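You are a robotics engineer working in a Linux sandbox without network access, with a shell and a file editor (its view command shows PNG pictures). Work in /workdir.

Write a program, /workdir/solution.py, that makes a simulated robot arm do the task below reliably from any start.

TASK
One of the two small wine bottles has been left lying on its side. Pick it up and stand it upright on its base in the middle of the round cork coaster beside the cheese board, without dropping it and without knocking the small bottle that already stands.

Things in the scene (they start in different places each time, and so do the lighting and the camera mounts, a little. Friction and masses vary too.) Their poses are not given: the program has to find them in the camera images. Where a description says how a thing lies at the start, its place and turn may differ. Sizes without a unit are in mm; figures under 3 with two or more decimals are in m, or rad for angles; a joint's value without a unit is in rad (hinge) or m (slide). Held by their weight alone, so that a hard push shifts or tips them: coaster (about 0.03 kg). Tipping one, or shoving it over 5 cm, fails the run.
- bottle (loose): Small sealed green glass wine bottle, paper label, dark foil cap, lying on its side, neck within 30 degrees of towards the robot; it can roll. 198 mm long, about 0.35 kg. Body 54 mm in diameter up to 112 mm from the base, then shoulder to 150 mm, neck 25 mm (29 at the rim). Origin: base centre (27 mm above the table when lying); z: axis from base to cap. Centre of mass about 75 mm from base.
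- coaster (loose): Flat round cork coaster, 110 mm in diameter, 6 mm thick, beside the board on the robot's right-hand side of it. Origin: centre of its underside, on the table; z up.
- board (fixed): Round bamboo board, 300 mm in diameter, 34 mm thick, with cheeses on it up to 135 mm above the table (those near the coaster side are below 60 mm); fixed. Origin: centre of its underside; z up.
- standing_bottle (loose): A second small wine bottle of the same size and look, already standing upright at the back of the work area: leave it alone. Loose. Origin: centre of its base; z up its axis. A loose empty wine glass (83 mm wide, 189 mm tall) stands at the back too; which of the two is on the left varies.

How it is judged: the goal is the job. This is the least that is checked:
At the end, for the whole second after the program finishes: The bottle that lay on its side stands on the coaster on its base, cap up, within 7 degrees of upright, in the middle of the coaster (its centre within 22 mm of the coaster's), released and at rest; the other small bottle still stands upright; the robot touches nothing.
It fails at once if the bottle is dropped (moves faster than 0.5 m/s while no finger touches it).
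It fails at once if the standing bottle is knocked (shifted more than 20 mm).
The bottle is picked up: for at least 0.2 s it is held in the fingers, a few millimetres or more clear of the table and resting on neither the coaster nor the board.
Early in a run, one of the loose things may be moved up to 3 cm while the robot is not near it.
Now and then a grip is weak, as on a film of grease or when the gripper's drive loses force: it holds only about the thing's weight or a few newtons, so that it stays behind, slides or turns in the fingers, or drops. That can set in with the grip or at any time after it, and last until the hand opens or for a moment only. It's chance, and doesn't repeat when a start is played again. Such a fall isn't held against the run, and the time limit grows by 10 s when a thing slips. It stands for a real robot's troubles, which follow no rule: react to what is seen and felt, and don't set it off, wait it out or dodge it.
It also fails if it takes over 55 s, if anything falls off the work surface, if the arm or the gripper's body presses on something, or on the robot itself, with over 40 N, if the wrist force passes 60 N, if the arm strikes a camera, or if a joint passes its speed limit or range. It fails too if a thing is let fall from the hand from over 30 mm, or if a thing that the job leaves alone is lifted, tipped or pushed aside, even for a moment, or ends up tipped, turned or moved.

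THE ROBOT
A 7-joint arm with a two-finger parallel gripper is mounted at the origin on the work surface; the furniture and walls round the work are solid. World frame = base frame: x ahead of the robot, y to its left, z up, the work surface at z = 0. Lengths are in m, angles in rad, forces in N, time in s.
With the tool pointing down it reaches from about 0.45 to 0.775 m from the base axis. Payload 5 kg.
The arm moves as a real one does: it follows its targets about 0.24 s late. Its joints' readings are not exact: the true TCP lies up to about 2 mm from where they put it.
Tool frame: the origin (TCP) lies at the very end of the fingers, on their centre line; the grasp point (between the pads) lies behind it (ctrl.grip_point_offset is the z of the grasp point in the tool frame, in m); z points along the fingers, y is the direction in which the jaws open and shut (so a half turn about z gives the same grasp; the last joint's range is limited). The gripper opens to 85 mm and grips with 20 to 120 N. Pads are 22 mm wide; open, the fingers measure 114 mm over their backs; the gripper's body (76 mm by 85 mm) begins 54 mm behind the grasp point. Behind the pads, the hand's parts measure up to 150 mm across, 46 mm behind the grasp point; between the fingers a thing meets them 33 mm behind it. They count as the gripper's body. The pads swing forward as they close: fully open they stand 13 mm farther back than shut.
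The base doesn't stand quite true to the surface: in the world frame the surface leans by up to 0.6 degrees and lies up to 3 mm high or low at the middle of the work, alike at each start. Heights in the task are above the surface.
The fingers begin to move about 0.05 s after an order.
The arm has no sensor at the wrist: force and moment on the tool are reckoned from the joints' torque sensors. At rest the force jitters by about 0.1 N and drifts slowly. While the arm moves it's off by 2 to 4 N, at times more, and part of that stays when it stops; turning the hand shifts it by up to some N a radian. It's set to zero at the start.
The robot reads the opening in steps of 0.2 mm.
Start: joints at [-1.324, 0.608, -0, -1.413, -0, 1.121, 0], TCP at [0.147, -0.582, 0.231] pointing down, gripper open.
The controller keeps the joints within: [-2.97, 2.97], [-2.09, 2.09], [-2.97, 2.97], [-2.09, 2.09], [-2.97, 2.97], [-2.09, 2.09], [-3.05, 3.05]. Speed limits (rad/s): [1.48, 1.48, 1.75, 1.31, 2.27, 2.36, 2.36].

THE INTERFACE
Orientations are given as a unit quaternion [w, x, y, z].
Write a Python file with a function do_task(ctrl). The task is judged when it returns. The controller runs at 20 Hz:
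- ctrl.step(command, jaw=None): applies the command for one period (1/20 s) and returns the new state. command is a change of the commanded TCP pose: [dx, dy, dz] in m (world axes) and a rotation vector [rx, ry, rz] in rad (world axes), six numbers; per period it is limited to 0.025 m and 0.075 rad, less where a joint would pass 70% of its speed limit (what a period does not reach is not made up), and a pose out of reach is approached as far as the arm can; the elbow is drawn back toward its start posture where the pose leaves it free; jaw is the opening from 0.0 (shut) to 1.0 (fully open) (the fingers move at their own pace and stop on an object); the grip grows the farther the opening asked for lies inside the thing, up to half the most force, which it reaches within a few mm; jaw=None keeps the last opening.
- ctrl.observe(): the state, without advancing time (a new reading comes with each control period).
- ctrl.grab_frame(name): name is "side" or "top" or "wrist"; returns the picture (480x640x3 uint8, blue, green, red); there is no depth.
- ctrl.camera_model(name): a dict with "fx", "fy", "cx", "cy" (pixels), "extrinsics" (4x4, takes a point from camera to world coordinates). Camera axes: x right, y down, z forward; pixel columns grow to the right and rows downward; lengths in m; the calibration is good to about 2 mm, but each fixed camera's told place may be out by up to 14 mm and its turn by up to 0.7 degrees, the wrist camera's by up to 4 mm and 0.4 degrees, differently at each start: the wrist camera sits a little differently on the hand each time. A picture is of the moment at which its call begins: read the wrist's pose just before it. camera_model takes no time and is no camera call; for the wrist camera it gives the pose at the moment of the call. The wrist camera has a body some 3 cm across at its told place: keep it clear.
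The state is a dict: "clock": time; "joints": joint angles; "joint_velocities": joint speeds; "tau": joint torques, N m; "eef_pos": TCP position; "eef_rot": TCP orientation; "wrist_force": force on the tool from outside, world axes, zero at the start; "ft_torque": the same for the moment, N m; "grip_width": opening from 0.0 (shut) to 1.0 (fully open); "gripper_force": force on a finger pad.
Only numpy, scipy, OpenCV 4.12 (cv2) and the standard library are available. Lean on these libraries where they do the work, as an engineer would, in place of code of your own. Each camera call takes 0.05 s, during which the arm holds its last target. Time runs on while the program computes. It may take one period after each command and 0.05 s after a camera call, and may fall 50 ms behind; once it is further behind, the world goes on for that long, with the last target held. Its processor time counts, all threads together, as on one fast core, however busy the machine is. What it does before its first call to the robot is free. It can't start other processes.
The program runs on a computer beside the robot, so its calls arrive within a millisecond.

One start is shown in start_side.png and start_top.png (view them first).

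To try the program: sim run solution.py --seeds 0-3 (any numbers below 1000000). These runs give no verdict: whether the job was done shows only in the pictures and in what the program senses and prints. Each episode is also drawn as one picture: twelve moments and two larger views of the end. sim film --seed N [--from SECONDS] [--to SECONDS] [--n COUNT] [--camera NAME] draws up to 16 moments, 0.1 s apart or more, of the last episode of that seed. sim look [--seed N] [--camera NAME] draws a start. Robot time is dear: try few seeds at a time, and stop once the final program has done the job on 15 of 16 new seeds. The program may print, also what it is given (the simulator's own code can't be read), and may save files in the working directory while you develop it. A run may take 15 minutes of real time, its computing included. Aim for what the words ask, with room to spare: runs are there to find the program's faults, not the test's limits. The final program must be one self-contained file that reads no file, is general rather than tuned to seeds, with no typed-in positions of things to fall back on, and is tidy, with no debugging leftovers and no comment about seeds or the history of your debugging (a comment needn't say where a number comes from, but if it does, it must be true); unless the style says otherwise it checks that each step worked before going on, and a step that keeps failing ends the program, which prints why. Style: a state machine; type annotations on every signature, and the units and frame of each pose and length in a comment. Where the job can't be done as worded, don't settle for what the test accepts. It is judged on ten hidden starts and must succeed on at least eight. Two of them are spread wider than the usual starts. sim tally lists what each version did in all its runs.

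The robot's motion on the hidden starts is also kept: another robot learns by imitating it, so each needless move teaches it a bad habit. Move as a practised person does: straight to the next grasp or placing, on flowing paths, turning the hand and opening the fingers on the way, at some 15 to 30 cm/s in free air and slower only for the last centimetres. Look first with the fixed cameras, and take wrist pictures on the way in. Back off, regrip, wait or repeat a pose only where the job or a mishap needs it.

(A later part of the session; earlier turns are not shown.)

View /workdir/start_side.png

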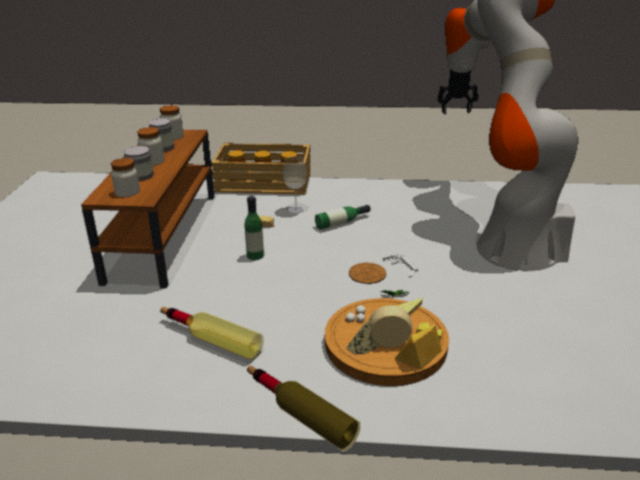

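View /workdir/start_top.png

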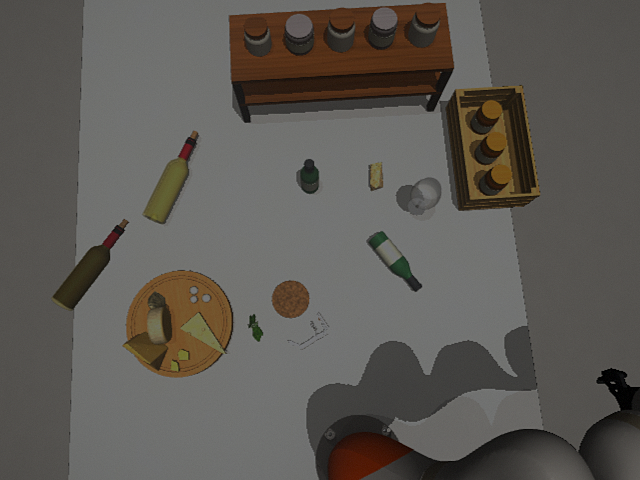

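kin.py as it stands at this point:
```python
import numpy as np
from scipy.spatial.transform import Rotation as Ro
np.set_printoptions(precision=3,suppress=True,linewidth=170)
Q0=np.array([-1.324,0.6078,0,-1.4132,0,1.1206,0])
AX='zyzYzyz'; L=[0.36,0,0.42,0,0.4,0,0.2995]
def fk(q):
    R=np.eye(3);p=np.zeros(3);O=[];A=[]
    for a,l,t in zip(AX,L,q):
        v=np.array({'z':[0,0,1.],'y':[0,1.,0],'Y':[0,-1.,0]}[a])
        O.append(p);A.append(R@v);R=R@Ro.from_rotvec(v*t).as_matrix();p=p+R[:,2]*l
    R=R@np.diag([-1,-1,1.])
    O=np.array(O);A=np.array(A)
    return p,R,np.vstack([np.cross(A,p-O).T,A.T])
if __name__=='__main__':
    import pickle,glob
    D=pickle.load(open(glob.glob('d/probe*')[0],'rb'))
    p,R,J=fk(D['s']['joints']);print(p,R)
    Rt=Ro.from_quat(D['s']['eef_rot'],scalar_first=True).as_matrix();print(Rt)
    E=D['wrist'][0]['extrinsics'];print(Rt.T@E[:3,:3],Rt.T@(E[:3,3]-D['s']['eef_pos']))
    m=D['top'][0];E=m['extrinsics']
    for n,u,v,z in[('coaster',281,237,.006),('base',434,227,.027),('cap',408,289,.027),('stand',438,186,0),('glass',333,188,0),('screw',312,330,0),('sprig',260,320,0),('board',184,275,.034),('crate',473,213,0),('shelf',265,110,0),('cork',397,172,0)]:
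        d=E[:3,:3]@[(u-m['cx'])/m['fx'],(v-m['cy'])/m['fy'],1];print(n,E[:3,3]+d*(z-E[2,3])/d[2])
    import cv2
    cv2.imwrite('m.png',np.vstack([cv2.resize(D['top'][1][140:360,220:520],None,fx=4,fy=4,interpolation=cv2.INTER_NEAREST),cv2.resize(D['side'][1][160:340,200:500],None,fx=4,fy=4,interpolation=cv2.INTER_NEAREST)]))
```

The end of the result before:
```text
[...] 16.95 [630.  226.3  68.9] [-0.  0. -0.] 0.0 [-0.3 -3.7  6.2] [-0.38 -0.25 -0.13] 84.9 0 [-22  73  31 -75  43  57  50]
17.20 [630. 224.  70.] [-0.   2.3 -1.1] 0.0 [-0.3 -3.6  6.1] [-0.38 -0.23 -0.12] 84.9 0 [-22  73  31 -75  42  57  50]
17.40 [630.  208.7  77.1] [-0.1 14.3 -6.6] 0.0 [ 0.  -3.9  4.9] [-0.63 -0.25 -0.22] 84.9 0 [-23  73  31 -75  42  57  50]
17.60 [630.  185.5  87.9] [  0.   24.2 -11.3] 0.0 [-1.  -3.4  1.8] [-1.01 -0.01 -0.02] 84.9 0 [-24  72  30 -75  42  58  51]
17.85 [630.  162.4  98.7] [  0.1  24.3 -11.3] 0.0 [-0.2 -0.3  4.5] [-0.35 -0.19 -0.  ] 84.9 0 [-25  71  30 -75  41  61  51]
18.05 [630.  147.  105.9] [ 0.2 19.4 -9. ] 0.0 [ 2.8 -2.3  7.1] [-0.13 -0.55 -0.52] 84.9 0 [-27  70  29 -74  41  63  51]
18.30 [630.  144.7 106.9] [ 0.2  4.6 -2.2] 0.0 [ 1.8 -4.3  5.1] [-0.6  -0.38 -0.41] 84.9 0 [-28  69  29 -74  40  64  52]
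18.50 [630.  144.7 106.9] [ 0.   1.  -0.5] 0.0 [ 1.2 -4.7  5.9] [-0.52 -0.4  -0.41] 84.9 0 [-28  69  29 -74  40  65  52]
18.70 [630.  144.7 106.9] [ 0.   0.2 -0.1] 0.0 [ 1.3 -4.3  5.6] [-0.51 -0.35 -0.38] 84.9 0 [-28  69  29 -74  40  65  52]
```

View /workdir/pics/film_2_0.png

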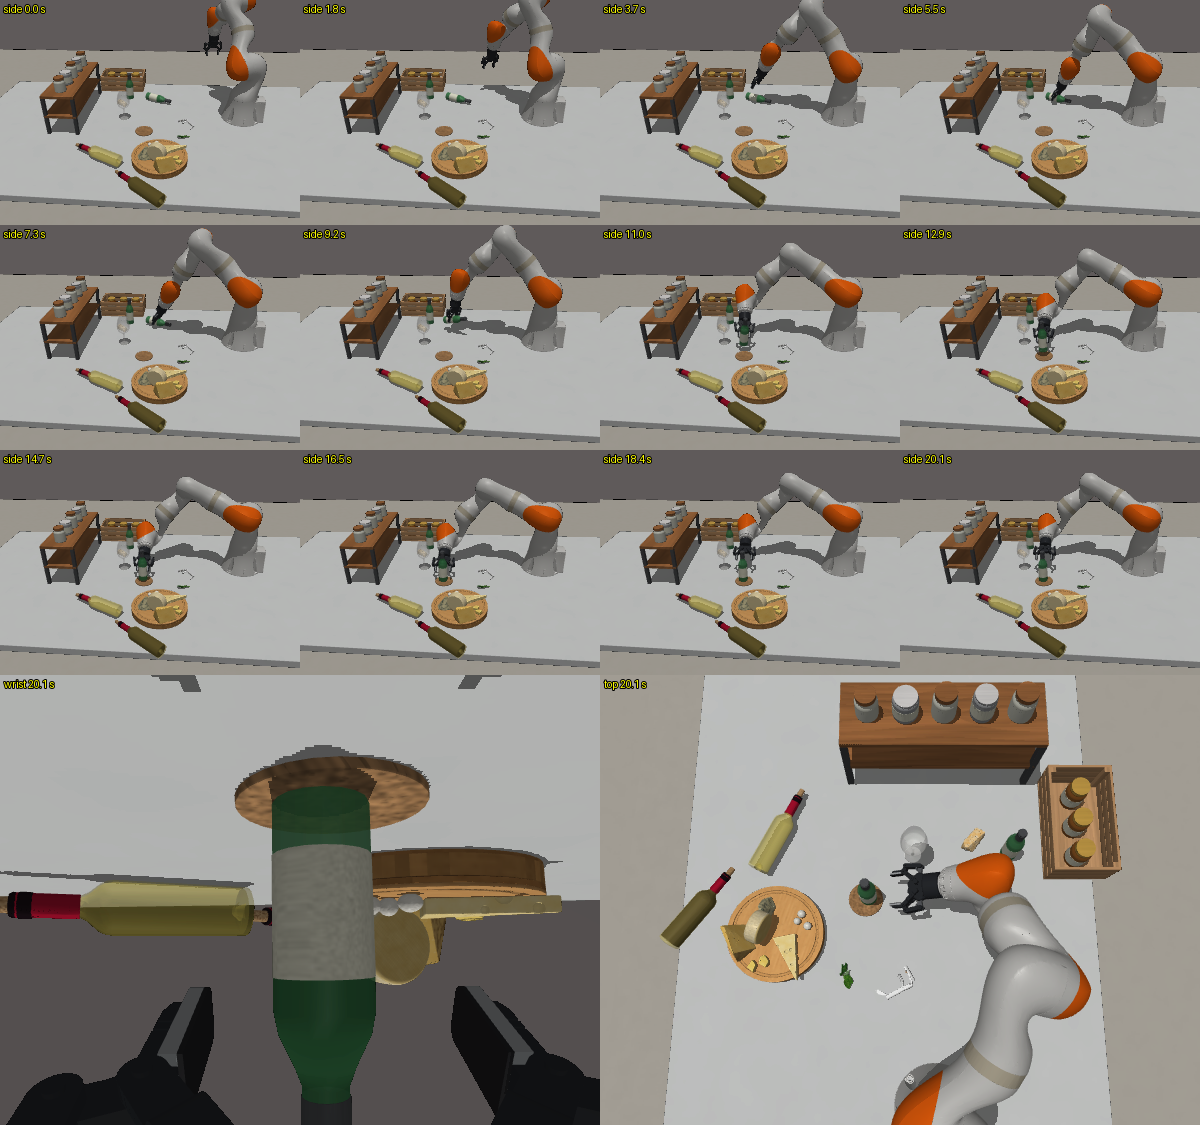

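```bash
cd /workdir; cat > an2.py <<'E'
from kin import *
import pickle,cv2
from scipy.optimize import least_squares
log,pics=pickle.load(open('d/p2.pkl','rb'))
T=np.array([round(s['clock']/.05) for p,R,s in log]);P=np.array([l[0] for l in log]);M=np.array([l[2]['eef_pos'] for l in log])
idx=np.searchsorted(T,np.arange(T[0],T[-1]+1),'right')-1;U=P[idx]
def sim(x):
    a=b=U[0];u1=U[0];o=[]
    for u in U:
        a=a+x[0]*(u1-a);b=b+x[1]*(a-b);u1=u;o.append(b)
    return np.array(o)[T-T[0]]
r=least_squares(lambda x:(sim(x)-M)[:250].ravel(),[.3,.7]);print(r.x,abs(r.fun).max(),r.fun.std())
r=least_squares(lambda x:(sim([x[0],1])-M)[:250].ravel(),[.3]);print(r.x,abs(r.fun).max(),r.fun.std())
for k in(.005,.01,.02,.03,.05,.1):
    q=Q0.copy();E=[]
    for i,(pp,RR,s) in enumerate(log):
        Rm=Ro.from_quat(s['eef_rot'],scalar_first=True).as_matrix()
        p,R,J=fk(q);e=np.r_[s['eef_pos']-p,Ro.from_matrix(Rm@R.T).as_rotvec()]
        Ji=np.linalg.pinv(J);q=q+Ji@e+(np.eye(7)-Ji@J)@(k*(Q0-q));E.append(q-s['joints'])
    print(k,np.degrees(abs(np.array(E)).max(0)))
def maps(im):
    f=cv2.GaussianBlur(im,(0,0),.8).astype(np.float32);b,g,r=cv2.split(f)
    return np.hstack([im,cv2.applyColorMap(np.clip((g-np.maximum(r,b))/(g+8)*400,0,255).astype('u1'),2),cv2.applyColorMap(np.clip((r-b)/(r+8)*300,0,255).astype('u1'),2)])
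S=[p for p in pics if (p[0],p[1]) in[('top','start'),('wrist','pre'),('wrist','low'),('wrist','end')]]
cv2.imwrite('m.png',np.vstack([maps(p[4]) for p in S]))
im=S[1][4];print(im[230,340],im[450,340],im[450,100],im[450,560],S[0][4][232,432],S[0][4][262,421],S[0][4][324,261],S[0][4][175,443],S[0][4][283,411],S[0][4][237,281])
E
python3 an2.py; for s in 10 11 12 13 14 15 16 17 18 19 20 21; do sim look --seed $s --camera top >/dev/null; done; python3 -c "
import cv2,numpy as np,glob
F=sorted(glob.glob('pics/look_*'),key=lambda f:int(f[10:-4]))[-12:]
I=[cv2.imread(f)[60:400,90:570] for f in F]
cv2.imwrite('m2.png',np.vstack([np.hstack(I[i:i+4]) for i in (0,4,8)]))"
```

View /workdir/m.png

View /workdir/m2.png

```text
[0.35 0.35] 0.0016651483859188576 0.0004710559597428045
[0.212] 0.002723415900065085 0.0009170060541358968
0.005 [3.781 0.974 5.625 0.133 7.899 1.509 7.567]
0.01 [2.286 0.629 3.549 0.133 5.402 1.007 5.18 ]
0.02 [1.732 0.682 2.913 0.133 3.576 1.07  3.215]
0.03 [2.187 0.909 3.7   0.133 3.504 1.398 3.003]
0.05 [3.116 1.168 5.21  0.133 5.517 1.767 5.323]
0.1 [4.359 1.269 6.92  0.133 7.613 1.911 7.361]
[42 69 30] [39 68 28] [10  8  9] [8 4 4] [32 63 24] [33 59 26] [ 0 41 11] [19 36 15] [32 28 27] [35 62 92]
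```

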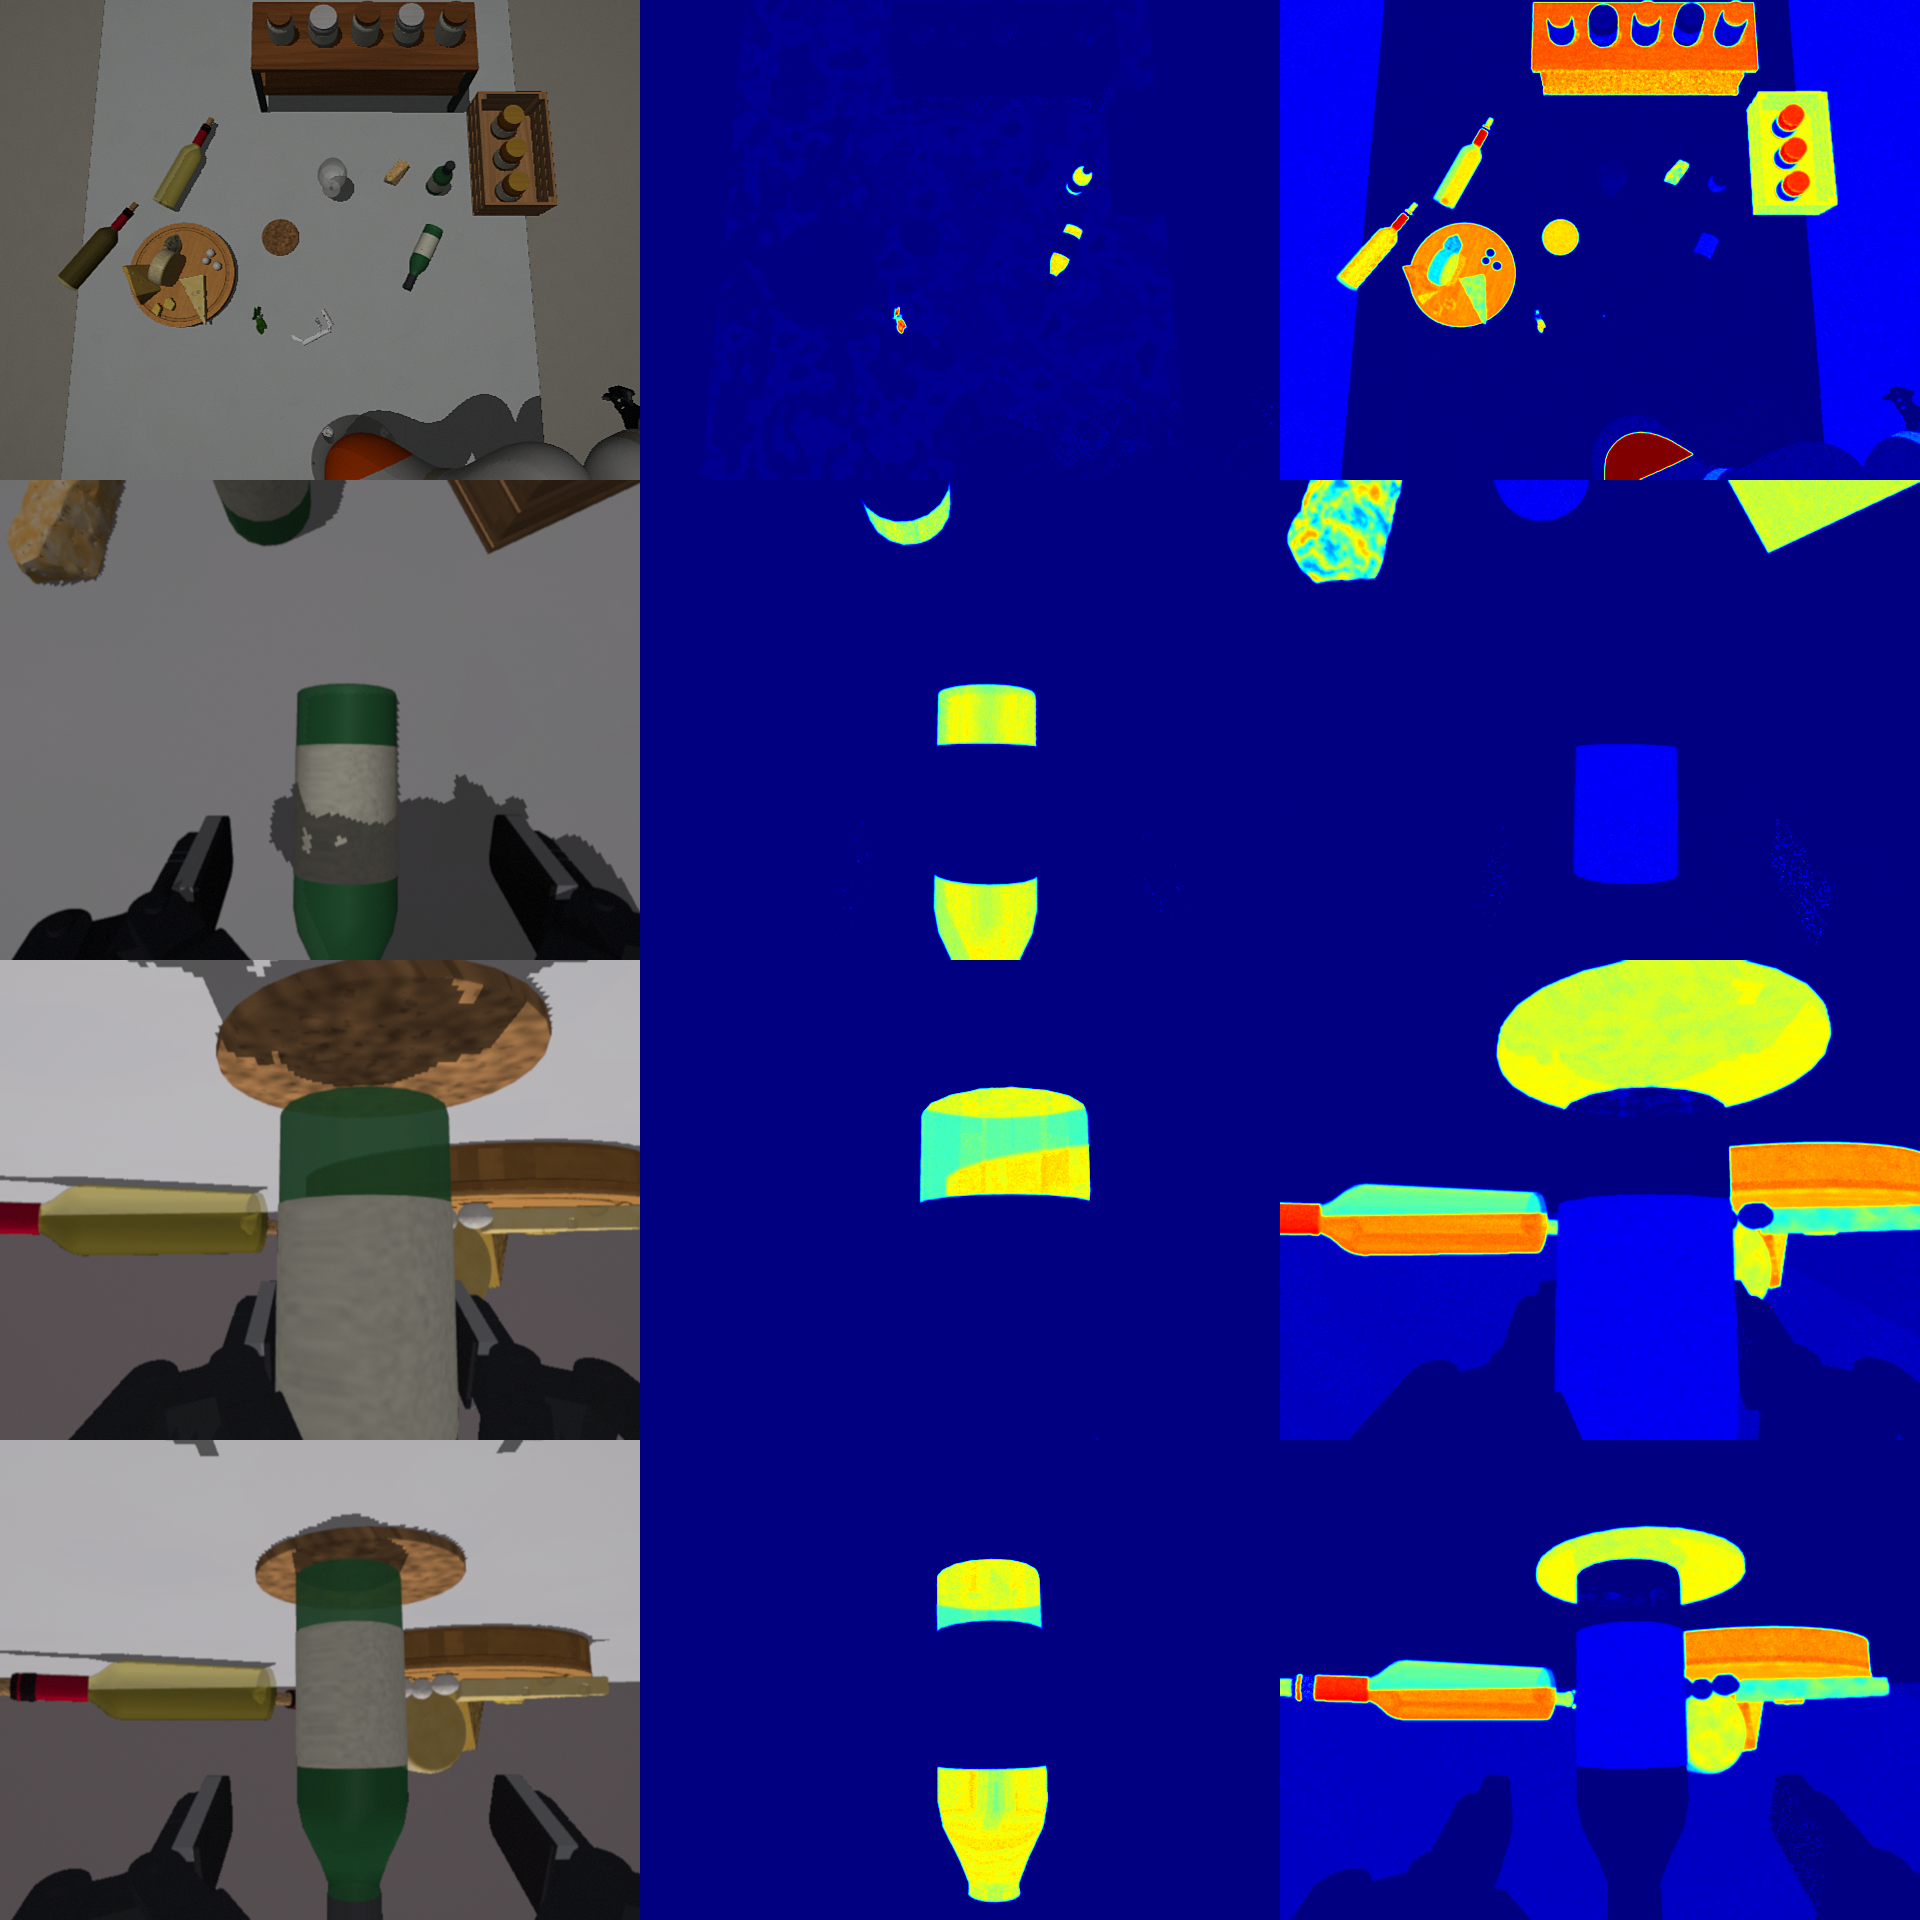

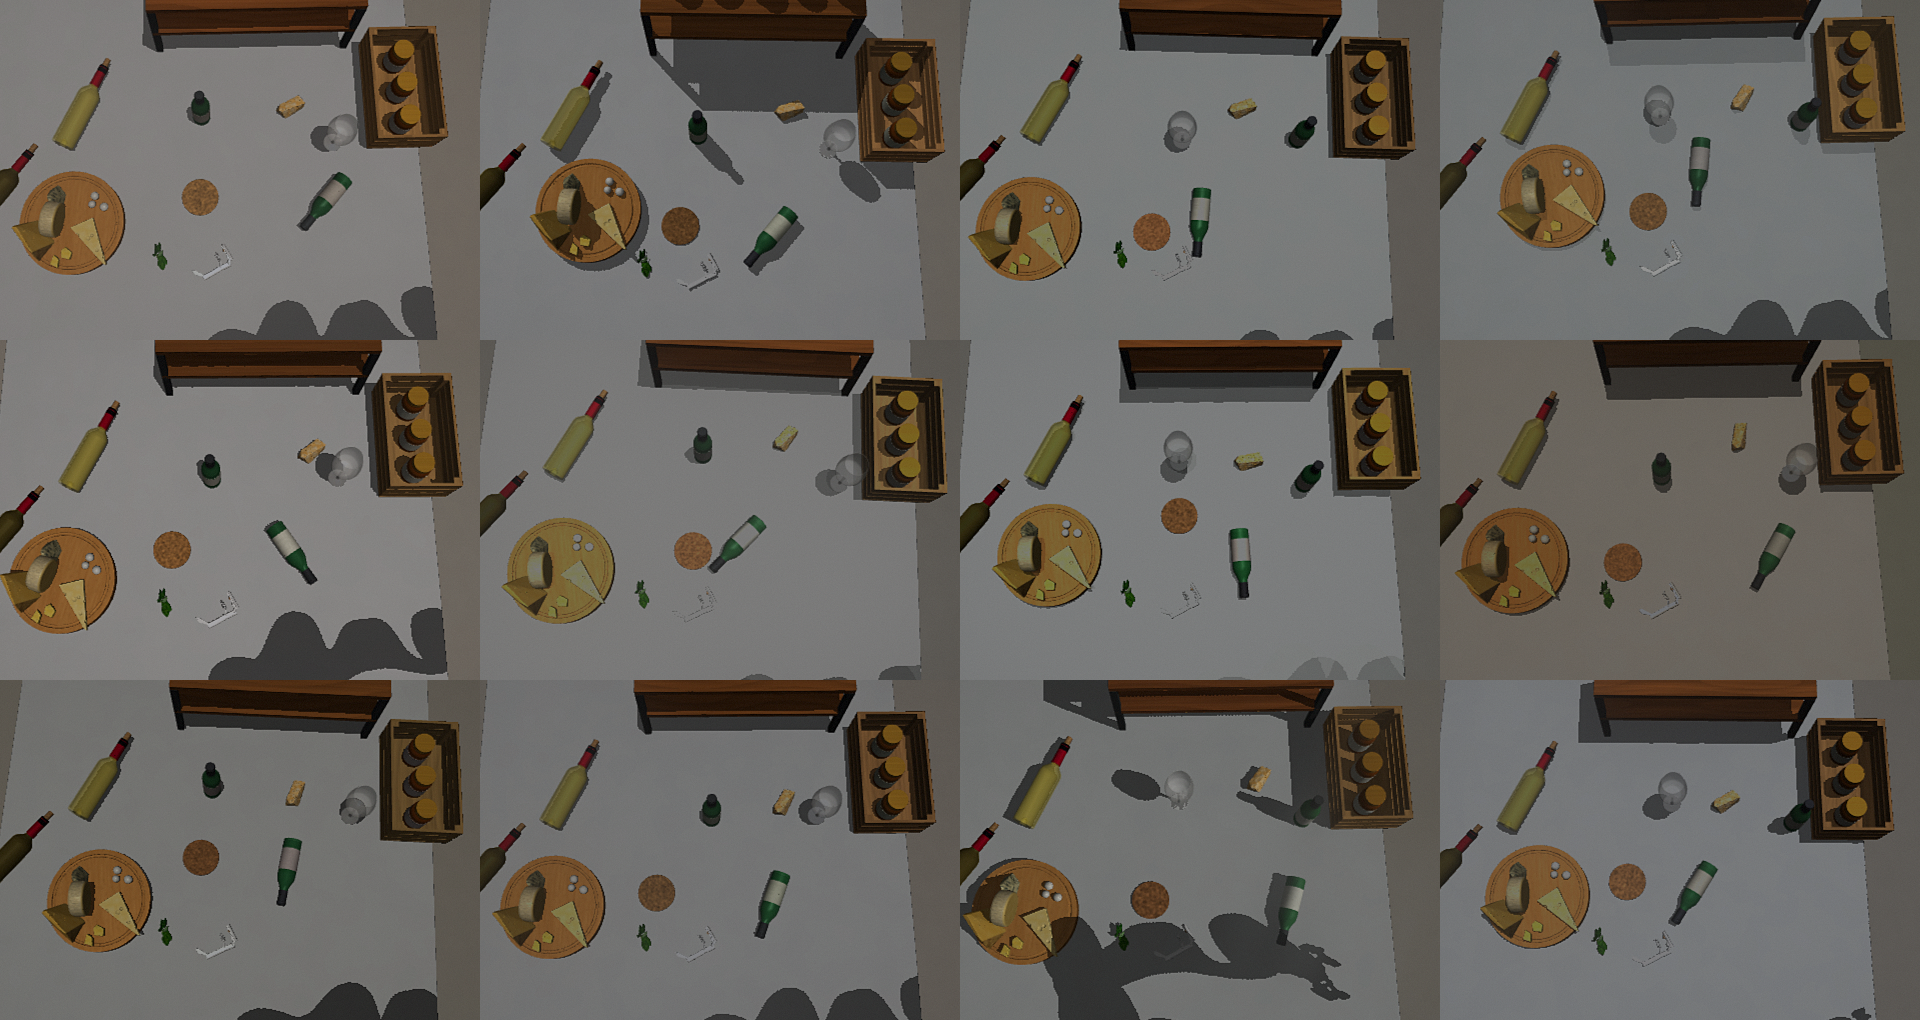

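```bash
cd /workdir; cat > cal.py <<'E'
from kin import *
import pickle,cv2
from scipy.optimize import least_squares
from scipy.ndimage import map_coordinates
log,pics=pickle.load(open('d/p2.pkl','rb'))
def sdf(im):
    b,g,r=cv2.split(cv2.GaussianBlur(im,(3,3),0).astype('f4'));m=((g-np.maximum(r,b))>.12*(g+8)).astype('u1')
    d=cv2.distanceTransform(1-m,2,5)-cv2.distanceTransform(m,2,5);return cv2.GaussianBlur(d-.5*np.sign(d),(5,5),0)
def pts(base,a,cam,P,part):
    lo,hi,cap,rb,hb=P[:5];H=np.array([0,.112,.122,.131,.14,.15,.17]);Rr=np.r_[.027,P[5:10],P[9]]
    ch=(cam-base)@a;u=cam-base-ch*a;rho=np.linalg.norm(u);u=u/rho;v=np.cross(a,u)
    h=np.r_[np.linspace(.006,.022,6),np.linspace(.1,.152,14)][:part];r=np.interp(h,H,Rr);sl=(np.interp(h+.002,H,Rr)-np.interp(h-.002,H,Rr))/.004
    f=np.arccos(np.clip((r-sl*(h-ch))/rho,-1,1));A=np.linspace(-1,1,9)
    rings=[(hb,rb),(lo,.027),(hi,.027),(cap,P[9])][:2 if part==6 else 3 if part<20 else 4]
    h=np.r_[h,h,np.repeat([x[0] for x in rings],9)];r=np.r_[r,r,np.repeat([x[1] for x in rings],9)];f=np.r_[f,-f,np.tile(A,len(rings))]
    return base+h[:,None]*a+r[:,None]*(np.cos(f)[:,None]*u+np.sin(f)[:,None]*v)
S=[(p,part,up) for p in pics for t,part,up in[('pre',13,0),('end',20,1),('at',6,0)] if p[0]=='wrist' and p[1]==t]
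F=[sdf(p[4]) for p,_,_ in S]
def res(x):
    o=[]
    for (p,part,up),f in zip(S,F):
        m=p[3];E=m['extrinsics']
        if up:base=x[10:13];a=np.array([0,0,1.])
        else:base=x[13:16];a=np.array([np.cos(x[16]),np.sin(x[16]),0])
        X=(pts(base,a,E[:3,3],x,part)-E[:3,3])@E[:3,:3];u=X[:,0]/X[:,2]*m['fx']+m['cx'];v=X[:,1]/X[:,2]*m['fy']+m['cy']
        o.append(map_coordinates(f,[v,u],order=1,output=float,mode='nearest'))
    return np.concatenate(o)
x=np.r_[.025,.095,.158,.026,.001,.026,.024,.02,.016,.0125,.635,.21,.004,.652,-.241,.027,2.7]
r=least_squares(res,x,loss='soft_l1',x_scale=.001);print(r.x*1e3,np.abs(r.fun).mean());print(r.fun.round(1))
E
python3 cal.py
```

```text
[  26.471  125.71   151.948   28.306   26.736   26.685   24.032   19.128   14.809   12.05   627.558  204.803   18.325  637.554 -235.686   31.556 2691.464] 1.8800859395029537
[  0.7   0.1  -0.1  -0.    0.1   0.2  -0.2  -0.1   0.    0.2   0.1  -0.7  -0.7   0.8   0.8   0.8   0.8   0.8   0.2   0.2  -0.8  -0.8   0.4   0.   -0.2  -0.5  -0.5  -0.9
  -0.9  -0.4  -0.7  -0.7  -0.5  -1.1  -0.6  -1.   -0.8  -1.3  -0.8  -1.1  -1.1  -0.9  -1.5  -0.9   6.4   1.2  -8.2 -21.5 -34.5 -20.3  -7.4   0.8   6.1   0.1   0.3   0.6
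  -0.2   0.    0.3  -0.2  -0.    0.1   0.2  -0.6  -0.5  -0.    0.5   0.5   0.8   0.7   0.9   0.5   0.2  -0.2   0.4   0.7   0.    0.3   0.3   0.5   0.5   0.1   0.4  -1.
  -1.   -1.1  -1.   -0.9  -0.9  -0.2  -0.2  -0.2   1.1   0.7   0.5   0.8   0.4   0.5   0.7   0.5   1.4   1.7   0.6   3.3   3.2   3.3   3.4   2.9   2.7  -0.6  -0.4  -0.3
   0.9   0.1  -0.1   0.2  -0.3  -0.5  -0.6  -1.2  -0.4  -0.9  -1.8   0.1  -0.5   0.    0.4   0.1  -0.2  -0.4  -0.3  -0.2  -0.1   0.1   0.5   0.5   0.2  -0.1   0.1   0.2
   0.3   6.7   0.1  -9.3 -21.9 -33.7 -19.8  -8.    1.    6.7  -0.6  -0.3  -0.4   0.3   0.5   0.    0.    0.1   0.2]
```

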